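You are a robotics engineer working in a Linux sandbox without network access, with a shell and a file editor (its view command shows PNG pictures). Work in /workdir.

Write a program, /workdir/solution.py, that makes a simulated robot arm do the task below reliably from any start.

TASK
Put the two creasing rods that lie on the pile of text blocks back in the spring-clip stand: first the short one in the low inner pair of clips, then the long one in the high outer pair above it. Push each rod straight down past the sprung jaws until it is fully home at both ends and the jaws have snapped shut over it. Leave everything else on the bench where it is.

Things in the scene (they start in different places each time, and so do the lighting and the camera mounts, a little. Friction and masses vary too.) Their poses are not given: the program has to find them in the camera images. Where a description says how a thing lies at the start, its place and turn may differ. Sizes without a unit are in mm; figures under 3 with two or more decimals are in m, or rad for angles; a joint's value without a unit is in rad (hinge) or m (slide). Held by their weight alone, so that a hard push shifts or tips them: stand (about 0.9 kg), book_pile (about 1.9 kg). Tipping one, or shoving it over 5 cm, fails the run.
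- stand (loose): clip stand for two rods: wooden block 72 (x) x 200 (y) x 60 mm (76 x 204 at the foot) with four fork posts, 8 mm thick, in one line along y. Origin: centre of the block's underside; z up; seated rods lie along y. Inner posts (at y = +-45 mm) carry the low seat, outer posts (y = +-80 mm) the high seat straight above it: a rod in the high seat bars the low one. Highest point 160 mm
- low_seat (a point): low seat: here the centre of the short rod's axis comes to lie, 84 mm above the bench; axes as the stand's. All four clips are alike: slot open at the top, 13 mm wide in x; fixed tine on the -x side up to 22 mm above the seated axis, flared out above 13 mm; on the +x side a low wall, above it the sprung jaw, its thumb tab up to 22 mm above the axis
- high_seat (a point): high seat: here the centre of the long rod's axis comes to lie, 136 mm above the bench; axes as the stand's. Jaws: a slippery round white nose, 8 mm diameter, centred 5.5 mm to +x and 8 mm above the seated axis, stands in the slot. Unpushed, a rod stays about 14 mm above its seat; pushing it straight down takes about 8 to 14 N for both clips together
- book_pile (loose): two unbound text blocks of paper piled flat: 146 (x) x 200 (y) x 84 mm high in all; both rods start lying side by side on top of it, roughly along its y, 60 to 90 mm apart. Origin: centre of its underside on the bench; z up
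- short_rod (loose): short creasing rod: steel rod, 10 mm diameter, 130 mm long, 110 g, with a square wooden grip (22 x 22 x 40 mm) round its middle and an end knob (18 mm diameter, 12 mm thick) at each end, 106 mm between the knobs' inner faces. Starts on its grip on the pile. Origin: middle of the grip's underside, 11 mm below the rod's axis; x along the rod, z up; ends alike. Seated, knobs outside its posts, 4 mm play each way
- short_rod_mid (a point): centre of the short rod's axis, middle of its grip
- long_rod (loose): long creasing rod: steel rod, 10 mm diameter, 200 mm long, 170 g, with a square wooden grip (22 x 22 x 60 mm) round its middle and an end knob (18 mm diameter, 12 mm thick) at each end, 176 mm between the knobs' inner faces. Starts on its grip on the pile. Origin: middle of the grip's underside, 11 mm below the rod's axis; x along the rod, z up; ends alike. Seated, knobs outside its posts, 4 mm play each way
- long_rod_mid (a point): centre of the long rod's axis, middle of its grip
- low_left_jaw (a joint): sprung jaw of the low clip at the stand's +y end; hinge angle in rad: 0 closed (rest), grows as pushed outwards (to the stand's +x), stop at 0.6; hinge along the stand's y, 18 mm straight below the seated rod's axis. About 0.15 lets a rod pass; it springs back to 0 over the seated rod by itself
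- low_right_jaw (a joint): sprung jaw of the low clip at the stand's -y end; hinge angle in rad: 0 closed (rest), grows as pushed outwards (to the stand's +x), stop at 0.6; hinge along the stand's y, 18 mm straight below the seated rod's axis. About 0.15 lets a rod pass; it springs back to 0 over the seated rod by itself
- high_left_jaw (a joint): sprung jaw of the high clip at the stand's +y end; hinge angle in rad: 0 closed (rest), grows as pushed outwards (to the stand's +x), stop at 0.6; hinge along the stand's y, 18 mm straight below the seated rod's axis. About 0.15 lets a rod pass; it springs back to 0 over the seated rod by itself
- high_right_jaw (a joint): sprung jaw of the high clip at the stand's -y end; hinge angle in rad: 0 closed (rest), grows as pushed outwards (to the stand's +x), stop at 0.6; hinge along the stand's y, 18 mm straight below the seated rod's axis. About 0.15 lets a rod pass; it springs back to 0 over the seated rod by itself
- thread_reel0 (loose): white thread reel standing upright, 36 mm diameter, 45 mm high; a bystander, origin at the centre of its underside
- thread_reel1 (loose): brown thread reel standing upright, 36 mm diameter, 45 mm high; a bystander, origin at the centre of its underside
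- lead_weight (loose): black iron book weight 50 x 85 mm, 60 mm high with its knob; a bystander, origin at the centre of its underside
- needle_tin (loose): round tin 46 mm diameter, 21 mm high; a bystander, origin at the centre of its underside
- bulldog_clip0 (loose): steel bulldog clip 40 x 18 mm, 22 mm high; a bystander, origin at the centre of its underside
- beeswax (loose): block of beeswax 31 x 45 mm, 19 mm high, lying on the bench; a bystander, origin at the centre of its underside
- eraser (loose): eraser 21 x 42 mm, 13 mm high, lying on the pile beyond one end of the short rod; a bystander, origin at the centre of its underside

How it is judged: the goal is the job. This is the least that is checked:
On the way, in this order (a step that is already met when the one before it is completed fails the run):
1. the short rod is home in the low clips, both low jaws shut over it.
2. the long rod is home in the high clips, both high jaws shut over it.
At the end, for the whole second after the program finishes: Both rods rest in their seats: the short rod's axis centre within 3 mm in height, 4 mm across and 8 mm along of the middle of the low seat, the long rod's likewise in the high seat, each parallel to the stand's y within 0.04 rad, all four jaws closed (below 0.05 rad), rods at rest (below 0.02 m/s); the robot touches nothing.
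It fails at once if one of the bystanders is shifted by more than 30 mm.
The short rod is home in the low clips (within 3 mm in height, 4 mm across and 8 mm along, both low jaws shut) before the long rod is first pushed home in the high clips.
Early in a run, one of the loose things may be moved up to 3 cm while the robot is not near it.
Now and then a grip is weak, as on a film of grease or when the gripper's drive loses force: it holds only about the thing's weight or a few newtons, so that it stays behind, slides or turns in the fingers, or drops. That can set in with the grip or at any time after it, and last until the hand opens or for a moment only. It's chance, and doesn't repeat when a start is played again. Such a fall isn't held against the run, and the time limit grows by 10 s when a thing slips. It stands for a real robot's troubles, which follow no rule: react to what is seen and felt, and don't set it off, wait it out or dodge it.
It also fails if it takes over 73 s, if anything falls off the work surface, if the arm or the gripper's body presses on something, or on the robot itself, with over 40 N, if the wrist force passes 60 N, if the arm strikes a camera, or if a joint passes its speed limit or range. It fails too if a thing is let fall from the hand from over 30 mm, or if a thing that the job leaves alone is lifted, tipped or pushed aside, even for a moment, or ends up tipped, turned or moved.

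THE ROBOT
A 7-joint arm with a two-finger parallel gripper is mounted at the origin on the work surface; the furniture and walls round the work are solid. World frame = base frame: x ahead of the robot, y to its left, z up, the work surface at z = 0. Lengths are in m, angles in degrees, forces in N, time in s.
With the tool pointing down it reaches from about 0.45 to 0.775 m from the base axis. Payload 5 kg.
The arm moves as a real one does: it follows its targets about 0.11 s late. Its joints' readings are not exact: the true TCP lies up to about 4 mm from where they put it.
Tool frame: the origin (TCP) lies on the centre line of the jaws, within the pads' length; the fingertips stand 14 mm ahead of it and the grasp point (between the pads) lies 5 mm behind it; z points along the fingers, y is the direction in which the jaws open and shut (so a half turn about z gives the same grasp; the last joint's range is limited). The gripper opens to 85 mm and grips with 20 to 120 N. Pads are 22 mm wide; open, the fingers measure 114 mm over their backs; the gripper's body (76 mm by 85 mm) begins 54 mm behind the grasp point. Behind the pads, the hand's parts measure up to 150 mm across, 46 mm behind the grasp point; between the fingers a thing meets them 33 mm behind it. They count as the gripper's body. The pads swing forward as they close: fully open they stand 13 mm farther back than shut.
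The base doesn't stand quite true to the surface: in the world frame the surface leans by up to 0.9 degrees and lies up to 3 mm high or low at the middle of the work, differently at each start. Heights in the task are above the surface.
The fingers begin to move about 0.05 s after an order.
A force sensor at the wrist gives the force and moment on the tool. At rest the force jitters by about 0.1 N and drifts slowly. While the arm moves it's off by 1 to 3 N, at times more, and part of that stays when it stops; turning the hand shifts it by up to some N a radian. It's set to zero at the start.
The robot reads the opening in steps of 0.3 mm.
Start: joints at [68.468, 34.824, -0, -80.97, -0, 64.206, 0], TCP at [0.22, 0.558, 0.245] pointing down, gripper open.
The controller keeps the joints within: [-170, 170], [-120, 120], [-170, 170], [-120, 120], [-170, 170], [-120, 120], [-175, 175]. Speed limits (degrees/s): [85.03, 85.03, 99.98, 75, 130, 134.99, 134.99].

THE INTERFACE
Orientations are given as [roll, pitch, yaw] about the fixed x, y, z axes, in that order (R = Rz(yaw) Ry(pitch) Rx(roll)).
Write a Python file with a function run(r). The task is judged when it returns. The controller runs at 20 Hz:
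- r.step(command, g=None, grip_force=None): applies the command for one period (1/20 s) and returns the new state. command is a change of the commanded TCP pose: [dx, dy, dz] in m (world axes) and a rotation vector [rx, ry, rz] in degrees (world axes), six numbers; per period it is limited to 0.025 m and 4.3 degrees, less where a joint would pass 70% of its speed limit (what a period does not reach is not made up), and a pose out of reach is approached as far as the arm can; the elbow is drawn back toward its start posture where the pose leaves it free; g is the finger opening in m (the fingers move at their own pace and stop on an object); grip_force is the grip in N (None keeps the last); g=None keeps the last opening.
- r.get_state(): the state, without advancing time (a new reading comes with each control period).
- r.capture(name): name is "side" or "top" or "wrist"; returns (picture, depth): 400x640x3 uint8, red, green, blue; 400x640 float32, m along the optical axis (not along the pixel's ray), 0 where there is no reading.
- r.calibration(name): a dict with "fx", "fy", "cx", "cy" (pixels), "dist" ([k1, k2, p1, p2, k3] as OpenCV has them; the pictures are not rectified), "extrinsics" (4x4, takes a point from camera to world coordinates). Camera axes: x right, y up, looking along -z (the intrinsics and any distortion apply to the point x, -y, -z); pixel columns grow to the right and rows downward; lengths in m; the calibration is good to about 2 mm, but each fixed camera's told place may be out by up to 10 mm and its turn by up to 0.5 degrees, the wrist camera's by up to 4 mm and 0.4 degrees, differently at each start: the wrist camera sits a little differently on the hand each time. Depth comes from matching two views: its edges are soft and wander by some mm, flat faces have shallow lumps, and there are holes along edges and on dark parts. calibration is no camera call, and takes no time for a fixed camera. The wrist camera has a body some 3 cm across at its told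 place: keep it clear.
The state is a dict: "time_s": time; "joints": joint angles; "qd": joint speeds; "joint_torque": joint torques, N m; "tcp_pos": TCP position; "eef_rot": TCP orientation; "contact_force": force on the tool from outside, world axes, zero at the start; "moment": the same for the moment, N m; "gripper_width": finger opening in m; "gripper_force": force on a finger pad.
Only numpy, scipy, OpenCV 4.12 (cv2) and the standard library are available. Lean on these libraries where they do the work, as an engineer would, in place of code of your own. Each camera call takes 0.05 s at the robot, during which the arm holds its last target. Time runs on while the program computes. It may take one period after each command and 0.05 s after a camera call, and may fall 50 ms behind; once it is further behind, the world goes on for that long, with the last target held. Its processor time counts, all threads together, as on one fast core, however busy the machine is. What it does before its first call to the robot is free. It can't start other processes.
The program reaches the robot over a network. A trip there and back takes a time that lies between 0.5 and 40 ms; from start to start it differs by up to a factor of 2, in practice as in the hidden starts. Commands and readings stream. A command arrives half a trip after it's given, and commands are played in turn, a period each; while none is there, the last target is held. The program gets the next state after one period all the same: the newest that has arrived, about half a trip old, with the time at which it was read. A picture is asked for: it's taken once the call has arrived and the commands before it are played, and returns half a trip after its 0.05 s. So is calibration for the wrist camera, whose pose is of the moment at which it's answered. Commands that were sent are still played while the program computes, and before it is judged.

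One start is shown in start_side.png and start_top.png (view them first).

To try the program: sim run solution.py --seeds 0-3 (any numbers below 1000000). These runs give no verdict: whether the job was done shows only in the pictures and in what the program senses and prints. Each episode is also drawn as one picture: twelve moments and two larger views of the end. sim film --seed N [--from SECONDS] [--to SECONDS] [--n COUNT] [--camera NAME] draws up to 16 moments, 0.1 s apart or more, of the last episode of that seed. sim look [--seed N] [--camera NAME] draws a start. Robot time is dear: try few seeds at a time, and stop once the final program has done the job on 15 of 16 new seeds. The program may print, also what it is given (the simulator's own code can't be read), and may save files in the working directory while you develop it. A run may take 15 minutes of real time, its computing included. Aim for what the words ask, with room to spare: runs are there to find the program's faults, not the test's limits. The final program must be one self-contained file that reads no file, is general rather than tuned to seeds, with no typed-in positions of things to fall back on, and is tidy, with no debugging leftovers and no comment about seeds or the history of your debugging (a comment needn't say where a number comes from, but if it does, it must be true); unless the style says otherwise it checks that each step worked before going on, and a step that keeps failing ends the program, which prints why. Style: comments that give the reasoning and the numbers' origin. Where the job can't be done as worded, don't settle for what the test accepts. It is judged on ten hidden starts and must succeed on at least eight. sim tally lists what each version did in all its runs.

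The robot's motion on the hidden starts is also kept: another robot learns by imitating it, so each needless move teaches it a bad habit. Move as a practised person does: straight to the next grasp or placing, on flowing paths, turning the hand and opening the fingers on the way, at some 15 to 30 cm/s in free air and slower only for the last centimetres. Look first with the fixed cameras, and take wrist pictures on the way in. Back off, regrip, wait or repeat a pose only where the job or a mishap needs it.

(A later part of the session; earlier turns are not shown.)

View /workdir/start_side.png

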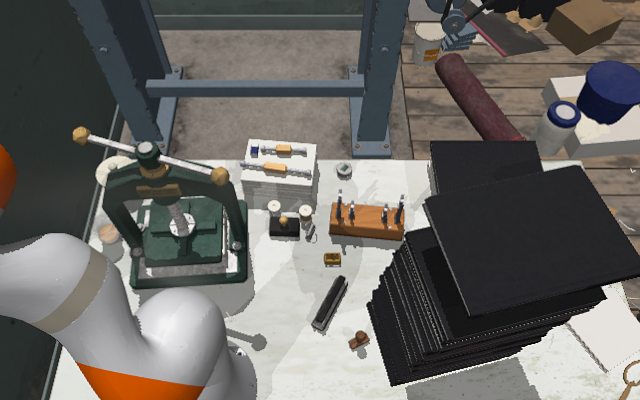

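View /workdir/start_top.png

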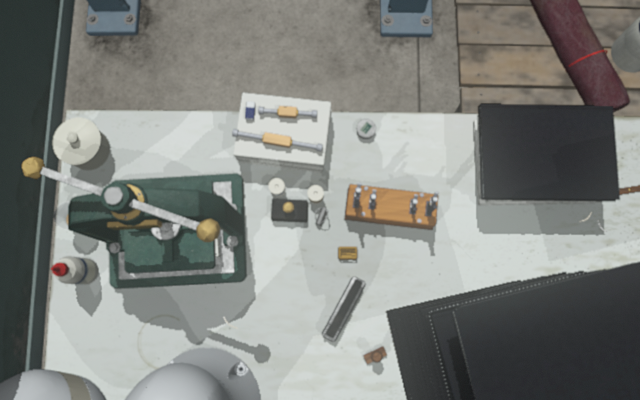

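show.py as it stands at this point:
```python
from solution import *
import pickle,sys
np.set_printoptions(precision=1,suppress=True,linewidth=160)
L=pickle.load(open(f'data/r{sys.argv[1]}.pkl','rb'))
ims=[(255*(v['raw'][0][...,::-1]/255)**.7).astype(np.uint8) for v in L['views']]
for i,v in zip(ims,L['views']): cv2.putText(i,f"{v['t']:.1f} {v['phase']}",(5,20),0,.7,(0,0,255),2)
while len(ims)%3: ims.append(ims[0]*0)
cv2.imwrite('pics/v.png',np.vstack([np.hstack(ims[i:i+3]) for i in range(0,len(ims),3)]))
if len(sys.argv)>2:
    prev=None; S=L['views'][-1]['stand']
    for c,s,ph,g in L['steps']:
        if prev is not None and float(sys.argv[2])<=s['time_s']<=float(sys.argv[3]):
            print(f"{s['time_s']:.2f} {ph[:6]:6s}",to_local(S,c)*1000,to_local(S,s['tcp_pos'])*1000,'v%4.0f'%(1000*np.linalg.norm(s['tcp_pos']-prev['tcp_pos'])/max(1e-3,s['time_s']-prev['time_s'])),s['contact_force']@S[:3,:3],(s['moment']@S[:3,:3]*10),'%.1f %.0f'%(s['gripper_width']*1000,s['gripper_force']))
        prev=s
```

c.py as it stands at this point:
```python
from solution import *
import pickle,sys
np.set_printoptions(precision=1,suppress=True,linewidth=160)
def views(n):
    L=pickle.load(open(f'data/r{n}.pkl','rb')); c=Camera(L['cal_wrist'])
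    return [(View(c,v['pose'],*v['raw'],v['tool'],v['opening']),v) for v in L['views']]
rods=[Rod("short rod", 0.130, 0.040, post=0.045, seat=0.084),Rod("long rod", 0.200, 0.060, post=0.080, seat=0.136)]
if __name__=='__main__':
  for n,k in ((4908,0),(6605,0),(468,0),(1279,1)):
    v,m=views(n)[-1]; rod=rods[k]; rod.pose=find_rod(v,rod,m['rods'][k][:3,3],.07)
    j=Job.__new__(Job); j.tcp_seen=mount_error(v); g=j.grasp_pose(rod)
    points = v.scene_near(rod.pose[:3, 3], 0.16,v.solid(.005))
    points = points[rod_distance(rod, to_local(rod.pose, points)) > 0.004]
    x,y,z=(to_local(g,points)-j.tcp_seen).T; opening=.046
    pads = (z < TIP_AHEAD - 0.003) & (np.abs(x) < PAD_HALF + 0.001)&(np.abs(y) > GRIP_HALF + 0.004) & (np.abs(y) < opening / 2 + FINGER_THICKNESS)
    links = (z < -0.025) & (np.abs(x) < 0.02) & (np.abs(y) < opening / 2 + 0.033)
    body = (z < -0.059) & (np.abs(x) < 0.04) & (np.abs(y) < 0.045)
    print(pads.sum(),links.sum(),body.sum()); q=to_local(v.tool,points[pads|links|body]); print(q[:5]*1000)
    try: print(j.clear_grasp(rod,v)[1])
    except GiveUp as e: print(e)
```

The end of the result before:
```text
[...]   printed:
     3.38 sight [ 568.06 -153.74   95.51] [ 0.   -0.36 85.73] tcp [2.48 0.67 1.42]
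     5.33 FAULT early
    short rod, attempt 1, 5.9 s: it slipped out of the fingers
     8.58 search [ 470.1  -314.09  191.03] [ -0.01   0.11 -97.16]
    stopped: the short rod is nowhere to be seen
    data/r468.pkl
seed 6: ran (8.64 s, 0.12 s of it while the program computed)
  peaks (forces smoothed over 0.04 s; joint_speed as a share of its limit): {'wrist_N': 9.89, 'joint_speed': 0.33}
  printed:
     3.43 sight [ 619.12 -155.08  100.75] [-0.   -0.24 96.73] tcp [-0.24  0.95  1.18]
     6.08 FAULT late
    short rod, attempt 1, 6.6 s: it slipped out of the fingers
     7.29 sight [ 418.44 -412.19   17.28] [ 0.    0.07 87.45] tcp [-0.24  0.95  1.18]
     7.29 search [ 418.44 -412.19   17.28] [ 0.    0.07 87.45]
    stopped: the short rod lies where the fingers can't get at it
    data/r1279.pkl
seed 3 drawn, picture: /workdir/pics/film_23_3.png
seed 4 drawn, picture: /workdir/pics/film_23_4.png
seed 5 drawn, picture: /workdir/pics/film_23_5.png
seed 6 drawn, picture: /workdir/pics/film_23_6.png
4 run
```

```bash
cd /workdir; python3 show.py 1279; cp pics/v.png pics/v1.png; python3 show.py 468
```

View /workdir/pics/v.png

View /workdir/pics/v1.png

View /workdir/pics/film_23_3.png

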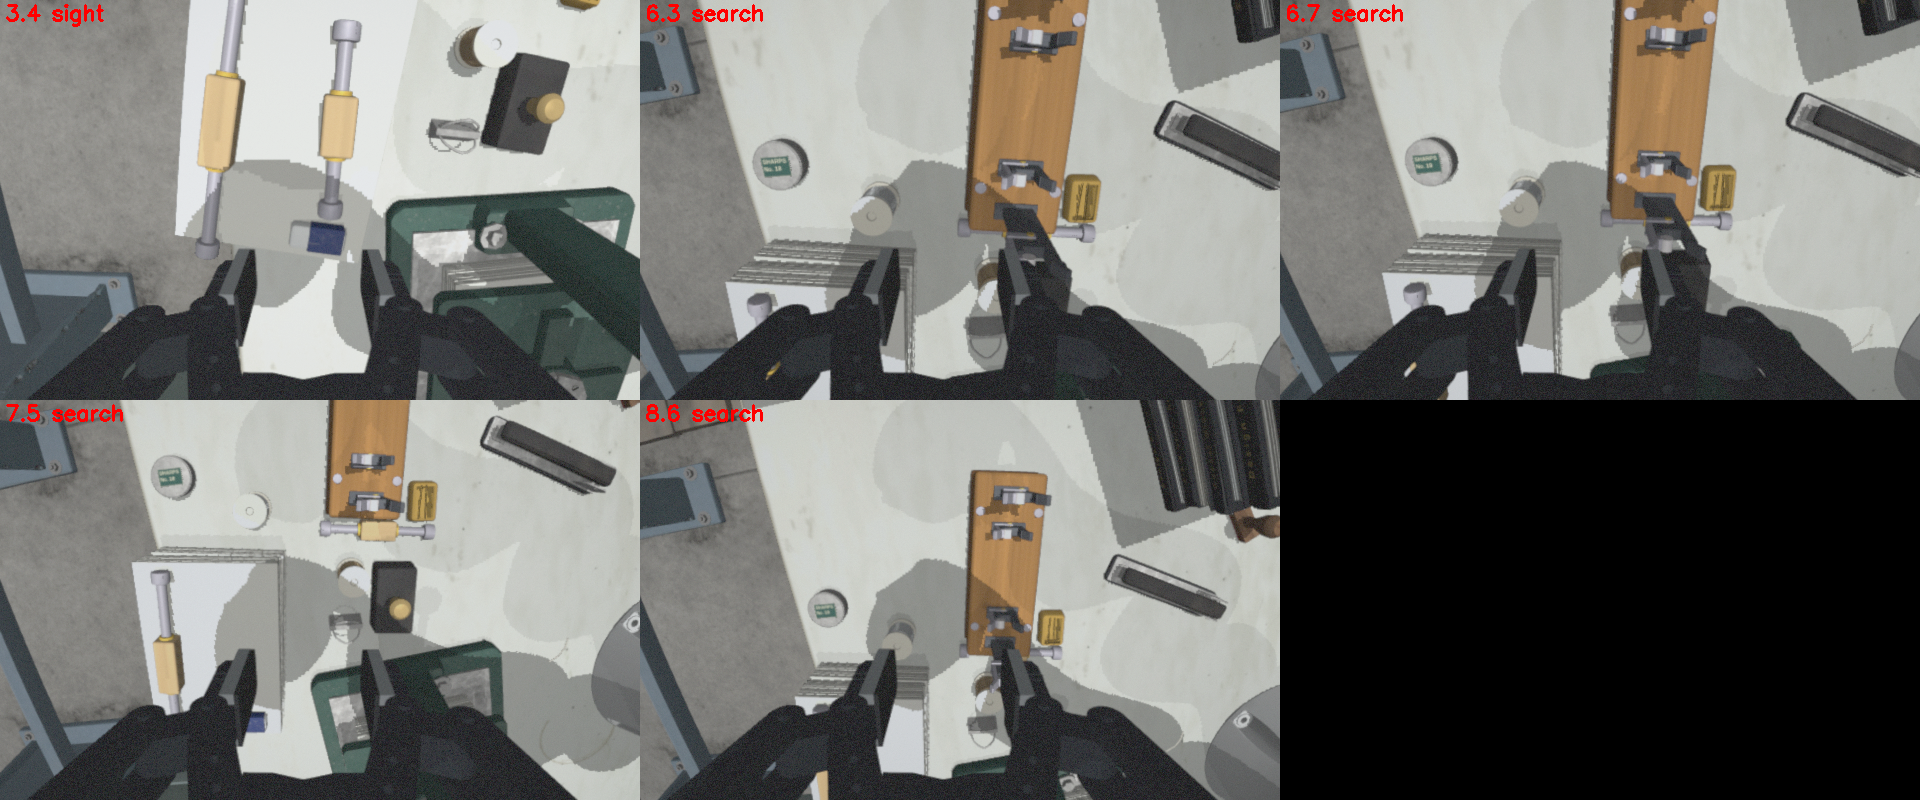

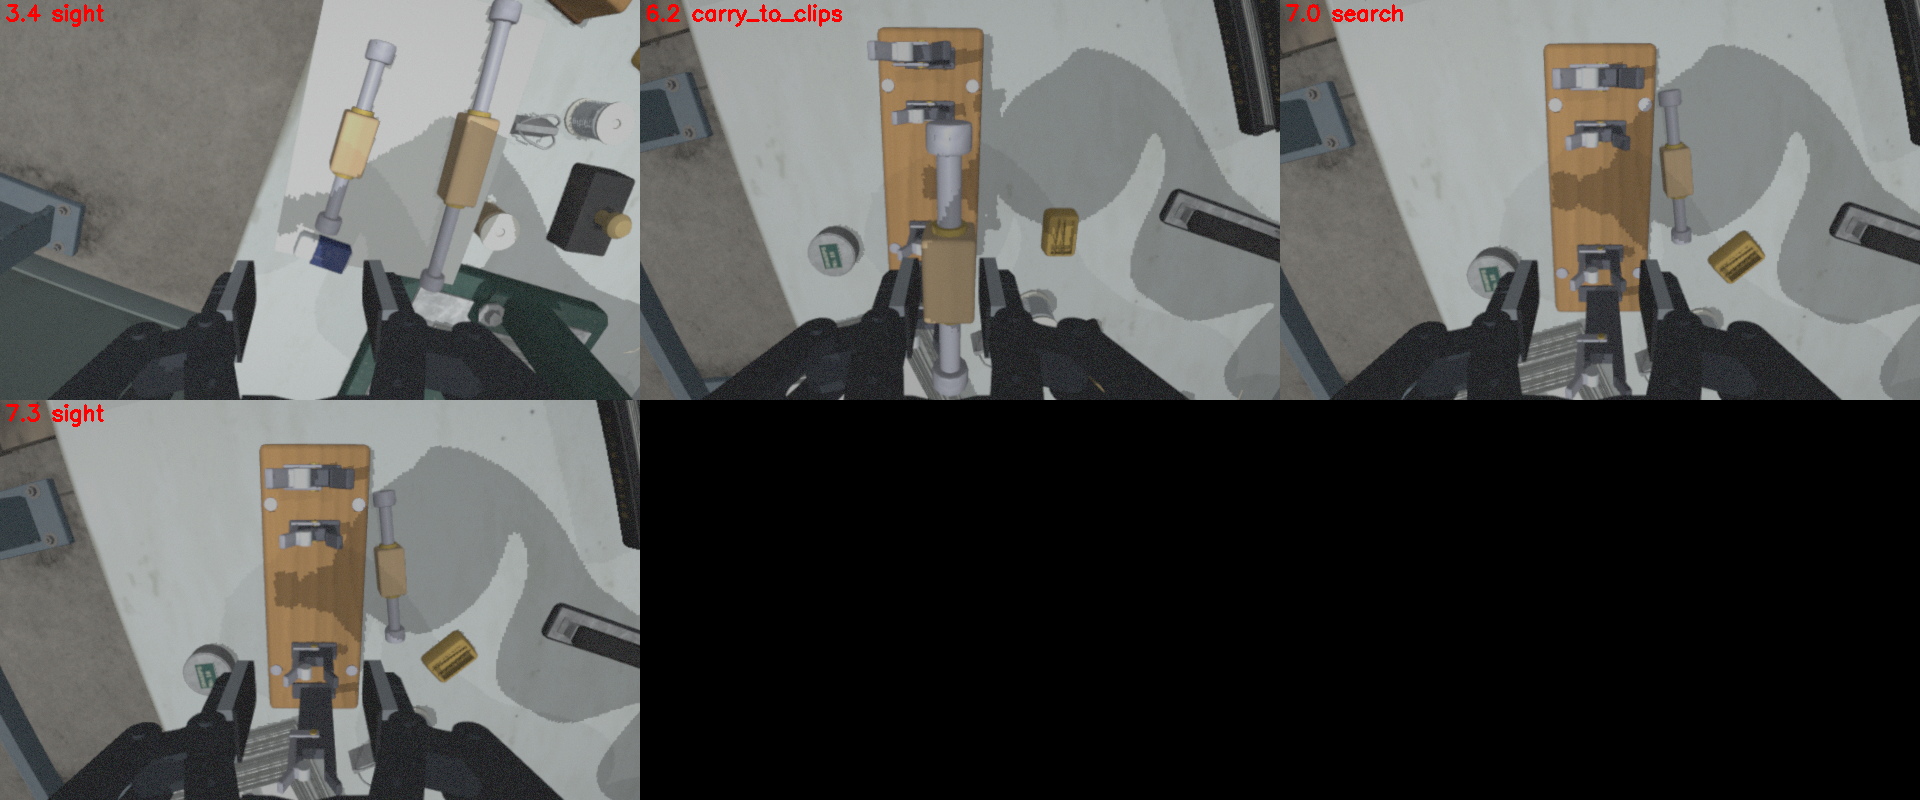

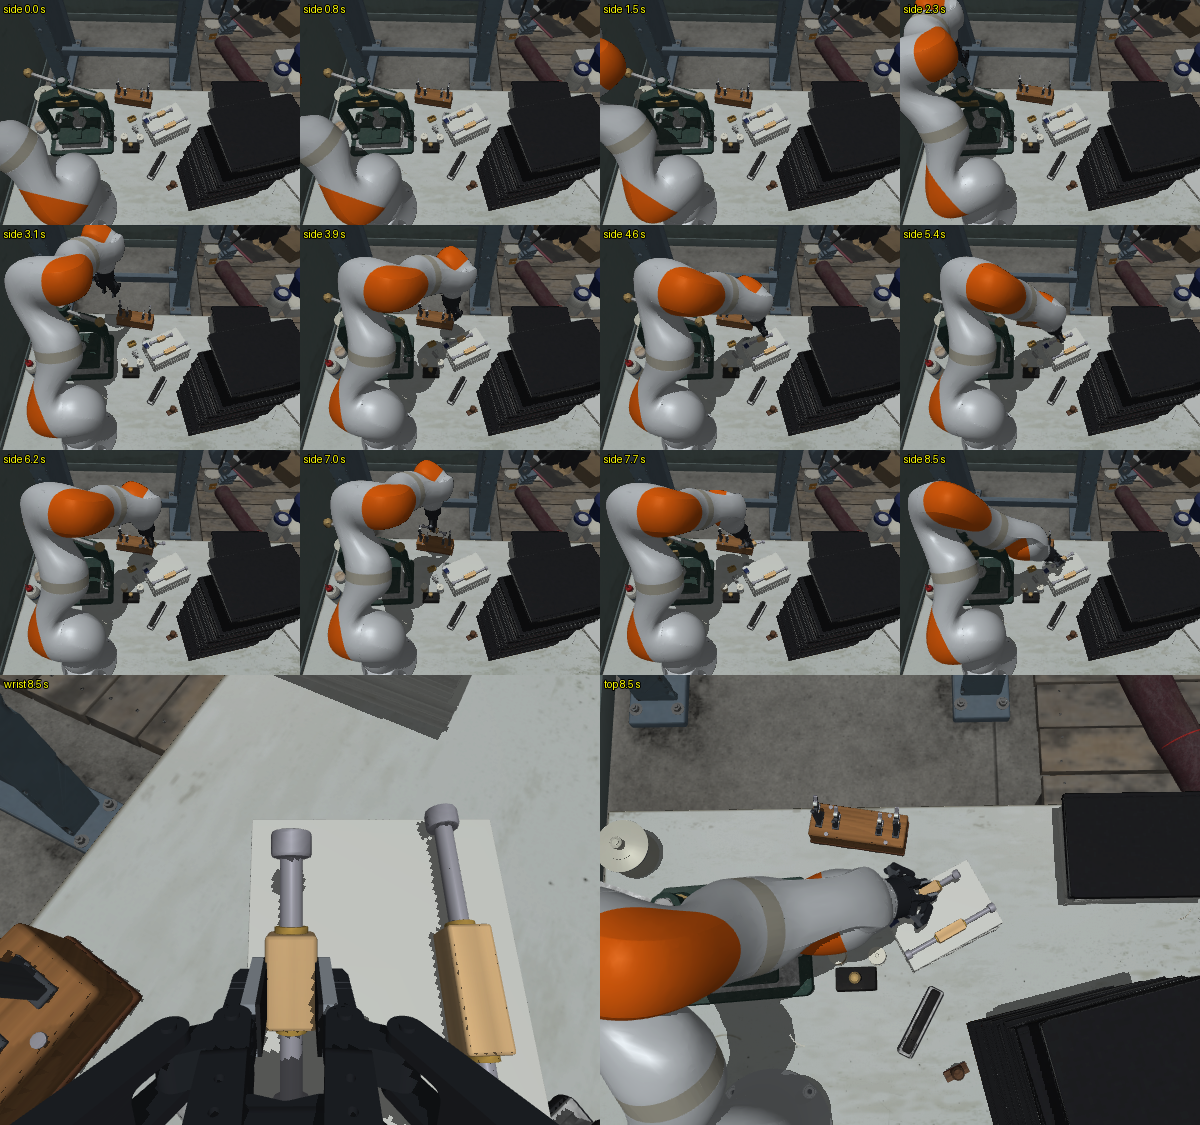

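```bash
cd /workdir; for s in $(seq 20 43); do sim look --seed $s --camera top >/dev/null; done; ls pics | grep look | head -30 | tr '\n' ' '; cat > e.py <<'E'
import cv2,numpy as np,glob
ims=[]
for s in range(20,44):
    f=glob.glob(f'pics/look_{s}*.png')[0]; im=cv2.imread(f); c=im[70:270,200:500]; ims.append(c)
    hsv=cv2.cvtColor(cv2.GaussianBlur(c,(3,3),.6),cv2.COLOR_BGR2HSV); m=cv2.inRange(hsv,(3,45,30),(30,255,255)); m=cv2.erode(m,np.ones((3,3)))
    n,l,st,_=cv2.connectedComponentsWithStats(m); o=[]
    for i in np.argsort(-st[1:,4])[:6]+1:
        if st[i,4]>90:
            p=np.percentile(hsv[l==i],[10,90],axis=0).astype(int); o.append(f"{st[i,4]}:h{p[0,0]}-{p[1,0]} s{p[0,1]}-{p[1,1]} v{p[1,2]}")
    print(s,' | '.join(o))
cv2.imwrite('pics/m.png',np.vstack([np.hstack(ims[i:i+6]) for i in range(0,24,6)]))
E
python3 e.py
cat > f.py <<'E'
from c import *
import glob
for f in sorted(glob.glob('data/r*.pkl')):
    n=f[6:-4]
    for v,m in views(n):
        if m['phase'] not in('let_go','update_stand','carry_to_clips'): continue
        q=to_local(m['stand'],v.points); w=v.valid&(v.hsv[...,1]>50)
        a=w&(abs(q[...,2]-.06)<.003)&(abs(q[...,0])<.03)&(abs(q[...,1])<.03)|w&(abs(q[...,2]-.06)<.003)&(abs(q[...,0])<.03)&(abs(q[...,1])<.095)
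        t=to_local(v.tool,v.points); b=w&(abs(t[...,0])<.015)&(abs(t[...,1])<.007)&(abs(t[...,2])<.012)
        if a.sum() and b.sum(): print(n,m['phase'][:6],'stand',np.percentile(v.hsv[a],[5,50,95],axis=0).T.ravel().astype(int),'grip',np.percentile(v.hsv[b],[5,50,95],axis=0).T.ravel().astype(int))
E
python3 f.py
```

View /workdir/pics/m.png

```text
look_1.png look_10.png look_11.png look_12.png look_13.png look_14.png look_15.png look_16.png look_17.png look_18.png look_19.png look_2.png look_20.png look_21.png look_22.png look_23.png look_24.png look_25.png look_26.png look_27.png look_3.png look_4.png look_5.png look_6.png look_7.png look_8.png look_9.png 20 2289:h14-16 s94-144 v185 | 698:h17-19 s48-58 v136 | 342:h20-21 s109-115 v187 | 239:h20-24 s79-91 v213 | 180:h20-21 s119-132 v178 | 160:h21-23 s81-90 v213
21 2283:h17-18 s145-162 v188 | 1336:h17-19 s49-66 v137 | 357:h21-22 s111-123 v183 | 228:h22-23 s83-96 v213 | 186:h21-22 s157-166 v184 | 154:h22-24 s80-93 v213
22 2319:h13-15 s82-135 v188 | 501:h17-18 s49-59 v133 | 226:h20-21 s79-86 v209 | 180:h20-21 s120-131 v185 | 157:h20-21 s81-87 v209 | 138:h21-21 s94-108 v169
23 2168:h15-16 s145-156 v192 | 401:h16-17 s48-59 v138 | 354:h20-21 s109-121 v188 | 219:h19-19 s95-106 v200 | 186:h21-21 s154-163 v185 | 141:h19-19 s91-100 v213
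24 2200:h13-14 s99-129 v177 | 290:h21-22 s96-105 v177 | 277:h19-20 s48-56 v139 | 237:h20-20 s83-88 v205 | 151:h20-20 s84-93 v210
25 2132:h12-14 s84-133 v177 | 372:h17-19 s47-55 v146 | 272:h20-21 s107-114 v182 | 247:h19-19 s86-90 v200 | 228:h17-18 s47-53 v145 | 152:h19-19 s86-90 v210
26 2082:h14-16 s66-117 v189 | 621:h17-18 s48-56 v140 | 219:h21-23 s79-87 v215 | 168:h20-21 s90-110 v171 | 145:h21-23 s78-84 v216 | 93:h21-22 s78-97 v166
27 2400:h14-16 s151-169 v184 | 549:h16-18 s48-61 v142 | 354:h20-21 s118-129 v191 | 235:h19-21 s98-106 v220 | 208:h20-21 s154-172 v182 | 159:h20-24 s87-105 v219
1279 carry_ stand [ 14  15  17  68 137 152  65  77 104] grip [ 16  17  18 102 105 110  96 101 104]
4908 carry_ stand [ 14  15  16 127 135 142  76  85  89] grip [ 17  18  19  97 100 103 114 116 118]
4908 update stand [ 14  15  16 127 134 141  86  92 101] grip [ 17  18  19  97 100 102 128 129 132]
4908 let_go stand [ 14  15  16 126 134 147  85  93 174] grip [ 17  18  19  97  99 102 129 131 133]
4908 carry_ stand [ 14  15  16 126 133 140  82  88  96] grip [ 17  18  19  97 100 102 121 126 131]
4908 update stand [ 14  15  16 127 134 142  83  89  98] grip [ 17  18  19  97 100 102 121 125 130]
4908 let_go stand [ 14  15  16 127 134 148  85  92 178] grip [ 17  18  19  97 100 102 125 130 135]
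6605 carry_ stand [ 13  14  14 121 134 148  85  95 165] grip [ 16  17  18  99 103 107  93  97  99]
6605 update stand [ 13  14  14 125 135 148  86  94 168] grip [ 16  17  18 101 105 109  95  99 102]
6605 let_go stand [ 13  14  14 126 137 149  89  99 177] grip [ 16  17  17 102 106 110 100 104 107]
6605 let_go stand [ 13  14  14 128 138 150  92 102 179] grip [ 16  17  17 103 106 110 105 109 112]
6605 carry_ stand [ 13  14  14 122 130 143  87  95 141] grip [ 16  17  17 100 104 108 100 105 109]
6605 update stand [ 13  14  14 122 131 143  86  93 141] grip [ 16  17  18 101 105 108  99 104 107]
6605 let_go stand [ 13  14  14 125 135 148  86  96 142] grip [ 16  17  17 103 106 110 101 106 109]
7414 carry_ stand [ 14  15  16 133 150 158  64  71 145] grip [ 17  18  18 109 114 116  91 163 177]
7414 update stand [ 14  15  16 137 152 158  64  73 143] grip [ 17  18  18 109 114 116  90 163 176]
7414 let_go stand [ 14  15  16 136 150 157  71  80 152] grip [ 17  18  18 112 114 116 174 180 195]
7414 carry_ stand [ 14  15  16 131 153 158  64 124 135] grip [ 17  18  18 110 114 117  92 172 179]
7414 let_go stand [ 14  15  16 137 153 158  65 121 140] grip [ 17  18  18 113 115 117 166 171 178]
Traceback (most recent call last):
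  File "/workdir/e.py", line 4, in <module>
    f=glob.glob(f'pics/look_{s}*.png')[0]; im=cv2.imread(f); c=im[70:270,200:500]; ims.append(c)
      ~~~~~~~~~~~~~~~~~~~~~~~~~~~~~~~~^^^
IndexError: list index out of range
```

```text
The path /workdir/pics/m.png does not exist. Please provide a valid path.
```

```bash
cd /workdir; sed -i 's/range(20,44)/range(4,28)/; s/look_{s}\*/look_{s}/; s/print(s,/print(s+16,/' e.py; python3 e.py
```

View /workdir/pics/m.png

```text
20 2196:h14-16 s101-144 v184 | 247:h19-20 s93-99 v205 | 200:h20-21 s134-151 v122 | 170:h20-20 s90-100 v212 | 135:h21-22 s100-107 v209 | 110:h18-20 s47-52 v150
21 2132:h14-16 s57-126 v192 | 1121:h16-18 s49-60 v147 | 213:h18-19 s81-85 v216 | 175:h20-21 s108-125 v178 | 153:h18-19 s81-86 v203
22 2081:h14-15 s147-160 v193 | 1041:h16-17 s49-62 v137 | 274:h20-21 s113-126 v193 | 225:h20-25 s70-90 v213 | 150:h23-29 s63-93 v212 | 117:h20-21 s157-167 v177
23 2239:h15-17 s140-157 v178 | 1198:h17-19 s49-61 v156 | 253:h20-21 s95-109 v220 | 194:h20-21 s151-165 v147 | 163:h20-21 s98-109 v211 | 117:h20-21 s117-123 v160
24 2424:h15-17 s139-157 v203 | 592:h16-17 s49-65 v130 | 309:h20-22 s105-119 v201 | 236:h24-28 s70-89 v209 | 196:h21-22 s151-164 v186 | 157:h23-28 s74-98 v209
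25 2050:h15-16 s101-120 v187 | 257:h18-19 s47-55 v159 | 241:h17-18 s79-85 v239 | 233:h20-22 s95-103 v208 | 221:h19-20 s97-121 v166 | 163:h18-19 s46-53 v158
26 2045:h16-17 s113-127 v188 | 580:h18-20 s48-56 v147 | 215:h20-21 s85-90 v208 | 183:h21-21 s126-133 v184 | 139:h20-21 s83-88 v215
27 1667:h14-16 s144-156 v189 | 1035:h17-19 s51-63 v149 | 219:h20-20 s93-100 v208 | 186:h21-22 s152-166 v178 | 149:h20-20 s94-106 v207
28 2187:h15-17 s137-151 v196 | 575:h16-17 s52-65 v151 | 231:h20-21 s82-95 v211 | 192:h21-22 s149-158 v176 | 151:h21-21 s82-93 v212 | 109:h16-17 s46-52 v147
29 2233:h15-17 s144-156 v188 | 1048:h17-19 s49-60 v148 | 236:h18-19 s96-106 v208 | 219:h20-21 s115-124 v180 | 185:h20-21 s157-166 v183 | 156:h18-19 s94-108 v216
30 2190:h13-15 s119-142 v192 | 355:h21-22 s96-99 v185 | 217:h20-21 s87-91 v201 | 179:h21-21 s148-155 v177 | 136:h20-21 s86-90 v198
31 1932:h15-16 s144-153 v180 | 306:h21-22 s108-121 v197 | 258:h18-20 s48-57 v144 | 235:h21-22 s91-105 v223 | 164:h21-22 s156-166 v186 | 154:h22-22 s90-104 v221
32 2216:h15-17 s140-156 v191 | 1044:h17-18 s51-64 v133 | 218:h21-25 s68-81 v208 | 144:h21-23 s74-84 v207 | 137:h22-23 s101-114 v183
33 2170:h15-17 s140-153 v187 | 778:h16-18 s48-66 v134 | 217:h20-20 s86-96 v203 | 215:h22-23 s99-110 v186 | 182:h21-22 s149-159 v174 | 144:h20-21 s85-96 v207
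34 2017:h14-16 s81-138 v201 | 366:h17-18 s49-58 v138 | 230:h19-20 s81-84 v218 | 185:h19-20 s100-120 v185 | 149:h20-23 s73-81 v218 | 144:h20-21 s94-107 v183
35 1831:h15-16 s80-128 v190 | 243:h18-19 s47-55 v148 | 208:h20-21 s74-77 v210 | 192:h20-21 s101-113 v184 | 184:h18-19 s47-53 v147 | 160:h21-22 s83-102 v172
36 2289:h14-16 s94-144 v185 | 698:h17-19 s48-58 v136 | 342:h20-21 s109-115 v187 | 239:h20-24 s79-91 v213 | 180:h20-21 s119-132 v178 | 160:h21-23 s81-90 v213
37 2283:h17-18 s145-162 v188 | 1336:h17-19 s49-66 v137 | 357:h21-22 s111-123 v183 | 228:h22-23 s83-96 v213 | 186:h21-22 s157-166 v184 | 154:h22-24 s80-93 v213
38 2319:h13-15 s82-135 v188 | 501:h17-18 s49-59 v133 | 226:h20-21 s79-86 v209 | 180:h20-21 s120-131 v185 | 157:h20-21 s81-87 v209 | 138:h21-21 s94-108 v169
39 2168:h15-16 s145-156 v192 | 401:h16-17 s48-59 v138 | 354:h20-21 s109-121 v188 | 219:h19-19 s95-106 v200 | 186:h21-21 s154-163 v185 | 141:h19-19 s91-100 v213
40 2200:h13-14 s99-129 v177 | 290:h21-22 s96-105 v177 | 277:h19-20 s48-56 v139 | 237:h20-20 s83-88 v205 | 151:h20-20 s84-93 v210
41 2132:h12-14 s84-133 v177 | 372:h17-19 s47-55 v146 | 272:h20-21 s107-114 v182 | 247:h19-19 s86-90 v200 | 228:h17-18 s47-53 v145 | 152:h19-19 s86-90 v210
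42 2082:h14-16 s66-117 v189 | 621:h17-18 s48-56 v140 | 219:h21-23 s79-87 v215 | 168:h20-21 s90-110 v171 | 145:h21-23 s78-84 v216 | 93:h21-22 s78-97 v166
43 2400:h14-16 s151-169 v184 | 549:h16-18 s48-61 v142 | 354:h20-21 s118-129 v191 | 235:h19-21 s98-106 v220 | 208:h20-21 s154-172 v182 | 159:h20-24 s87-105 v219
```

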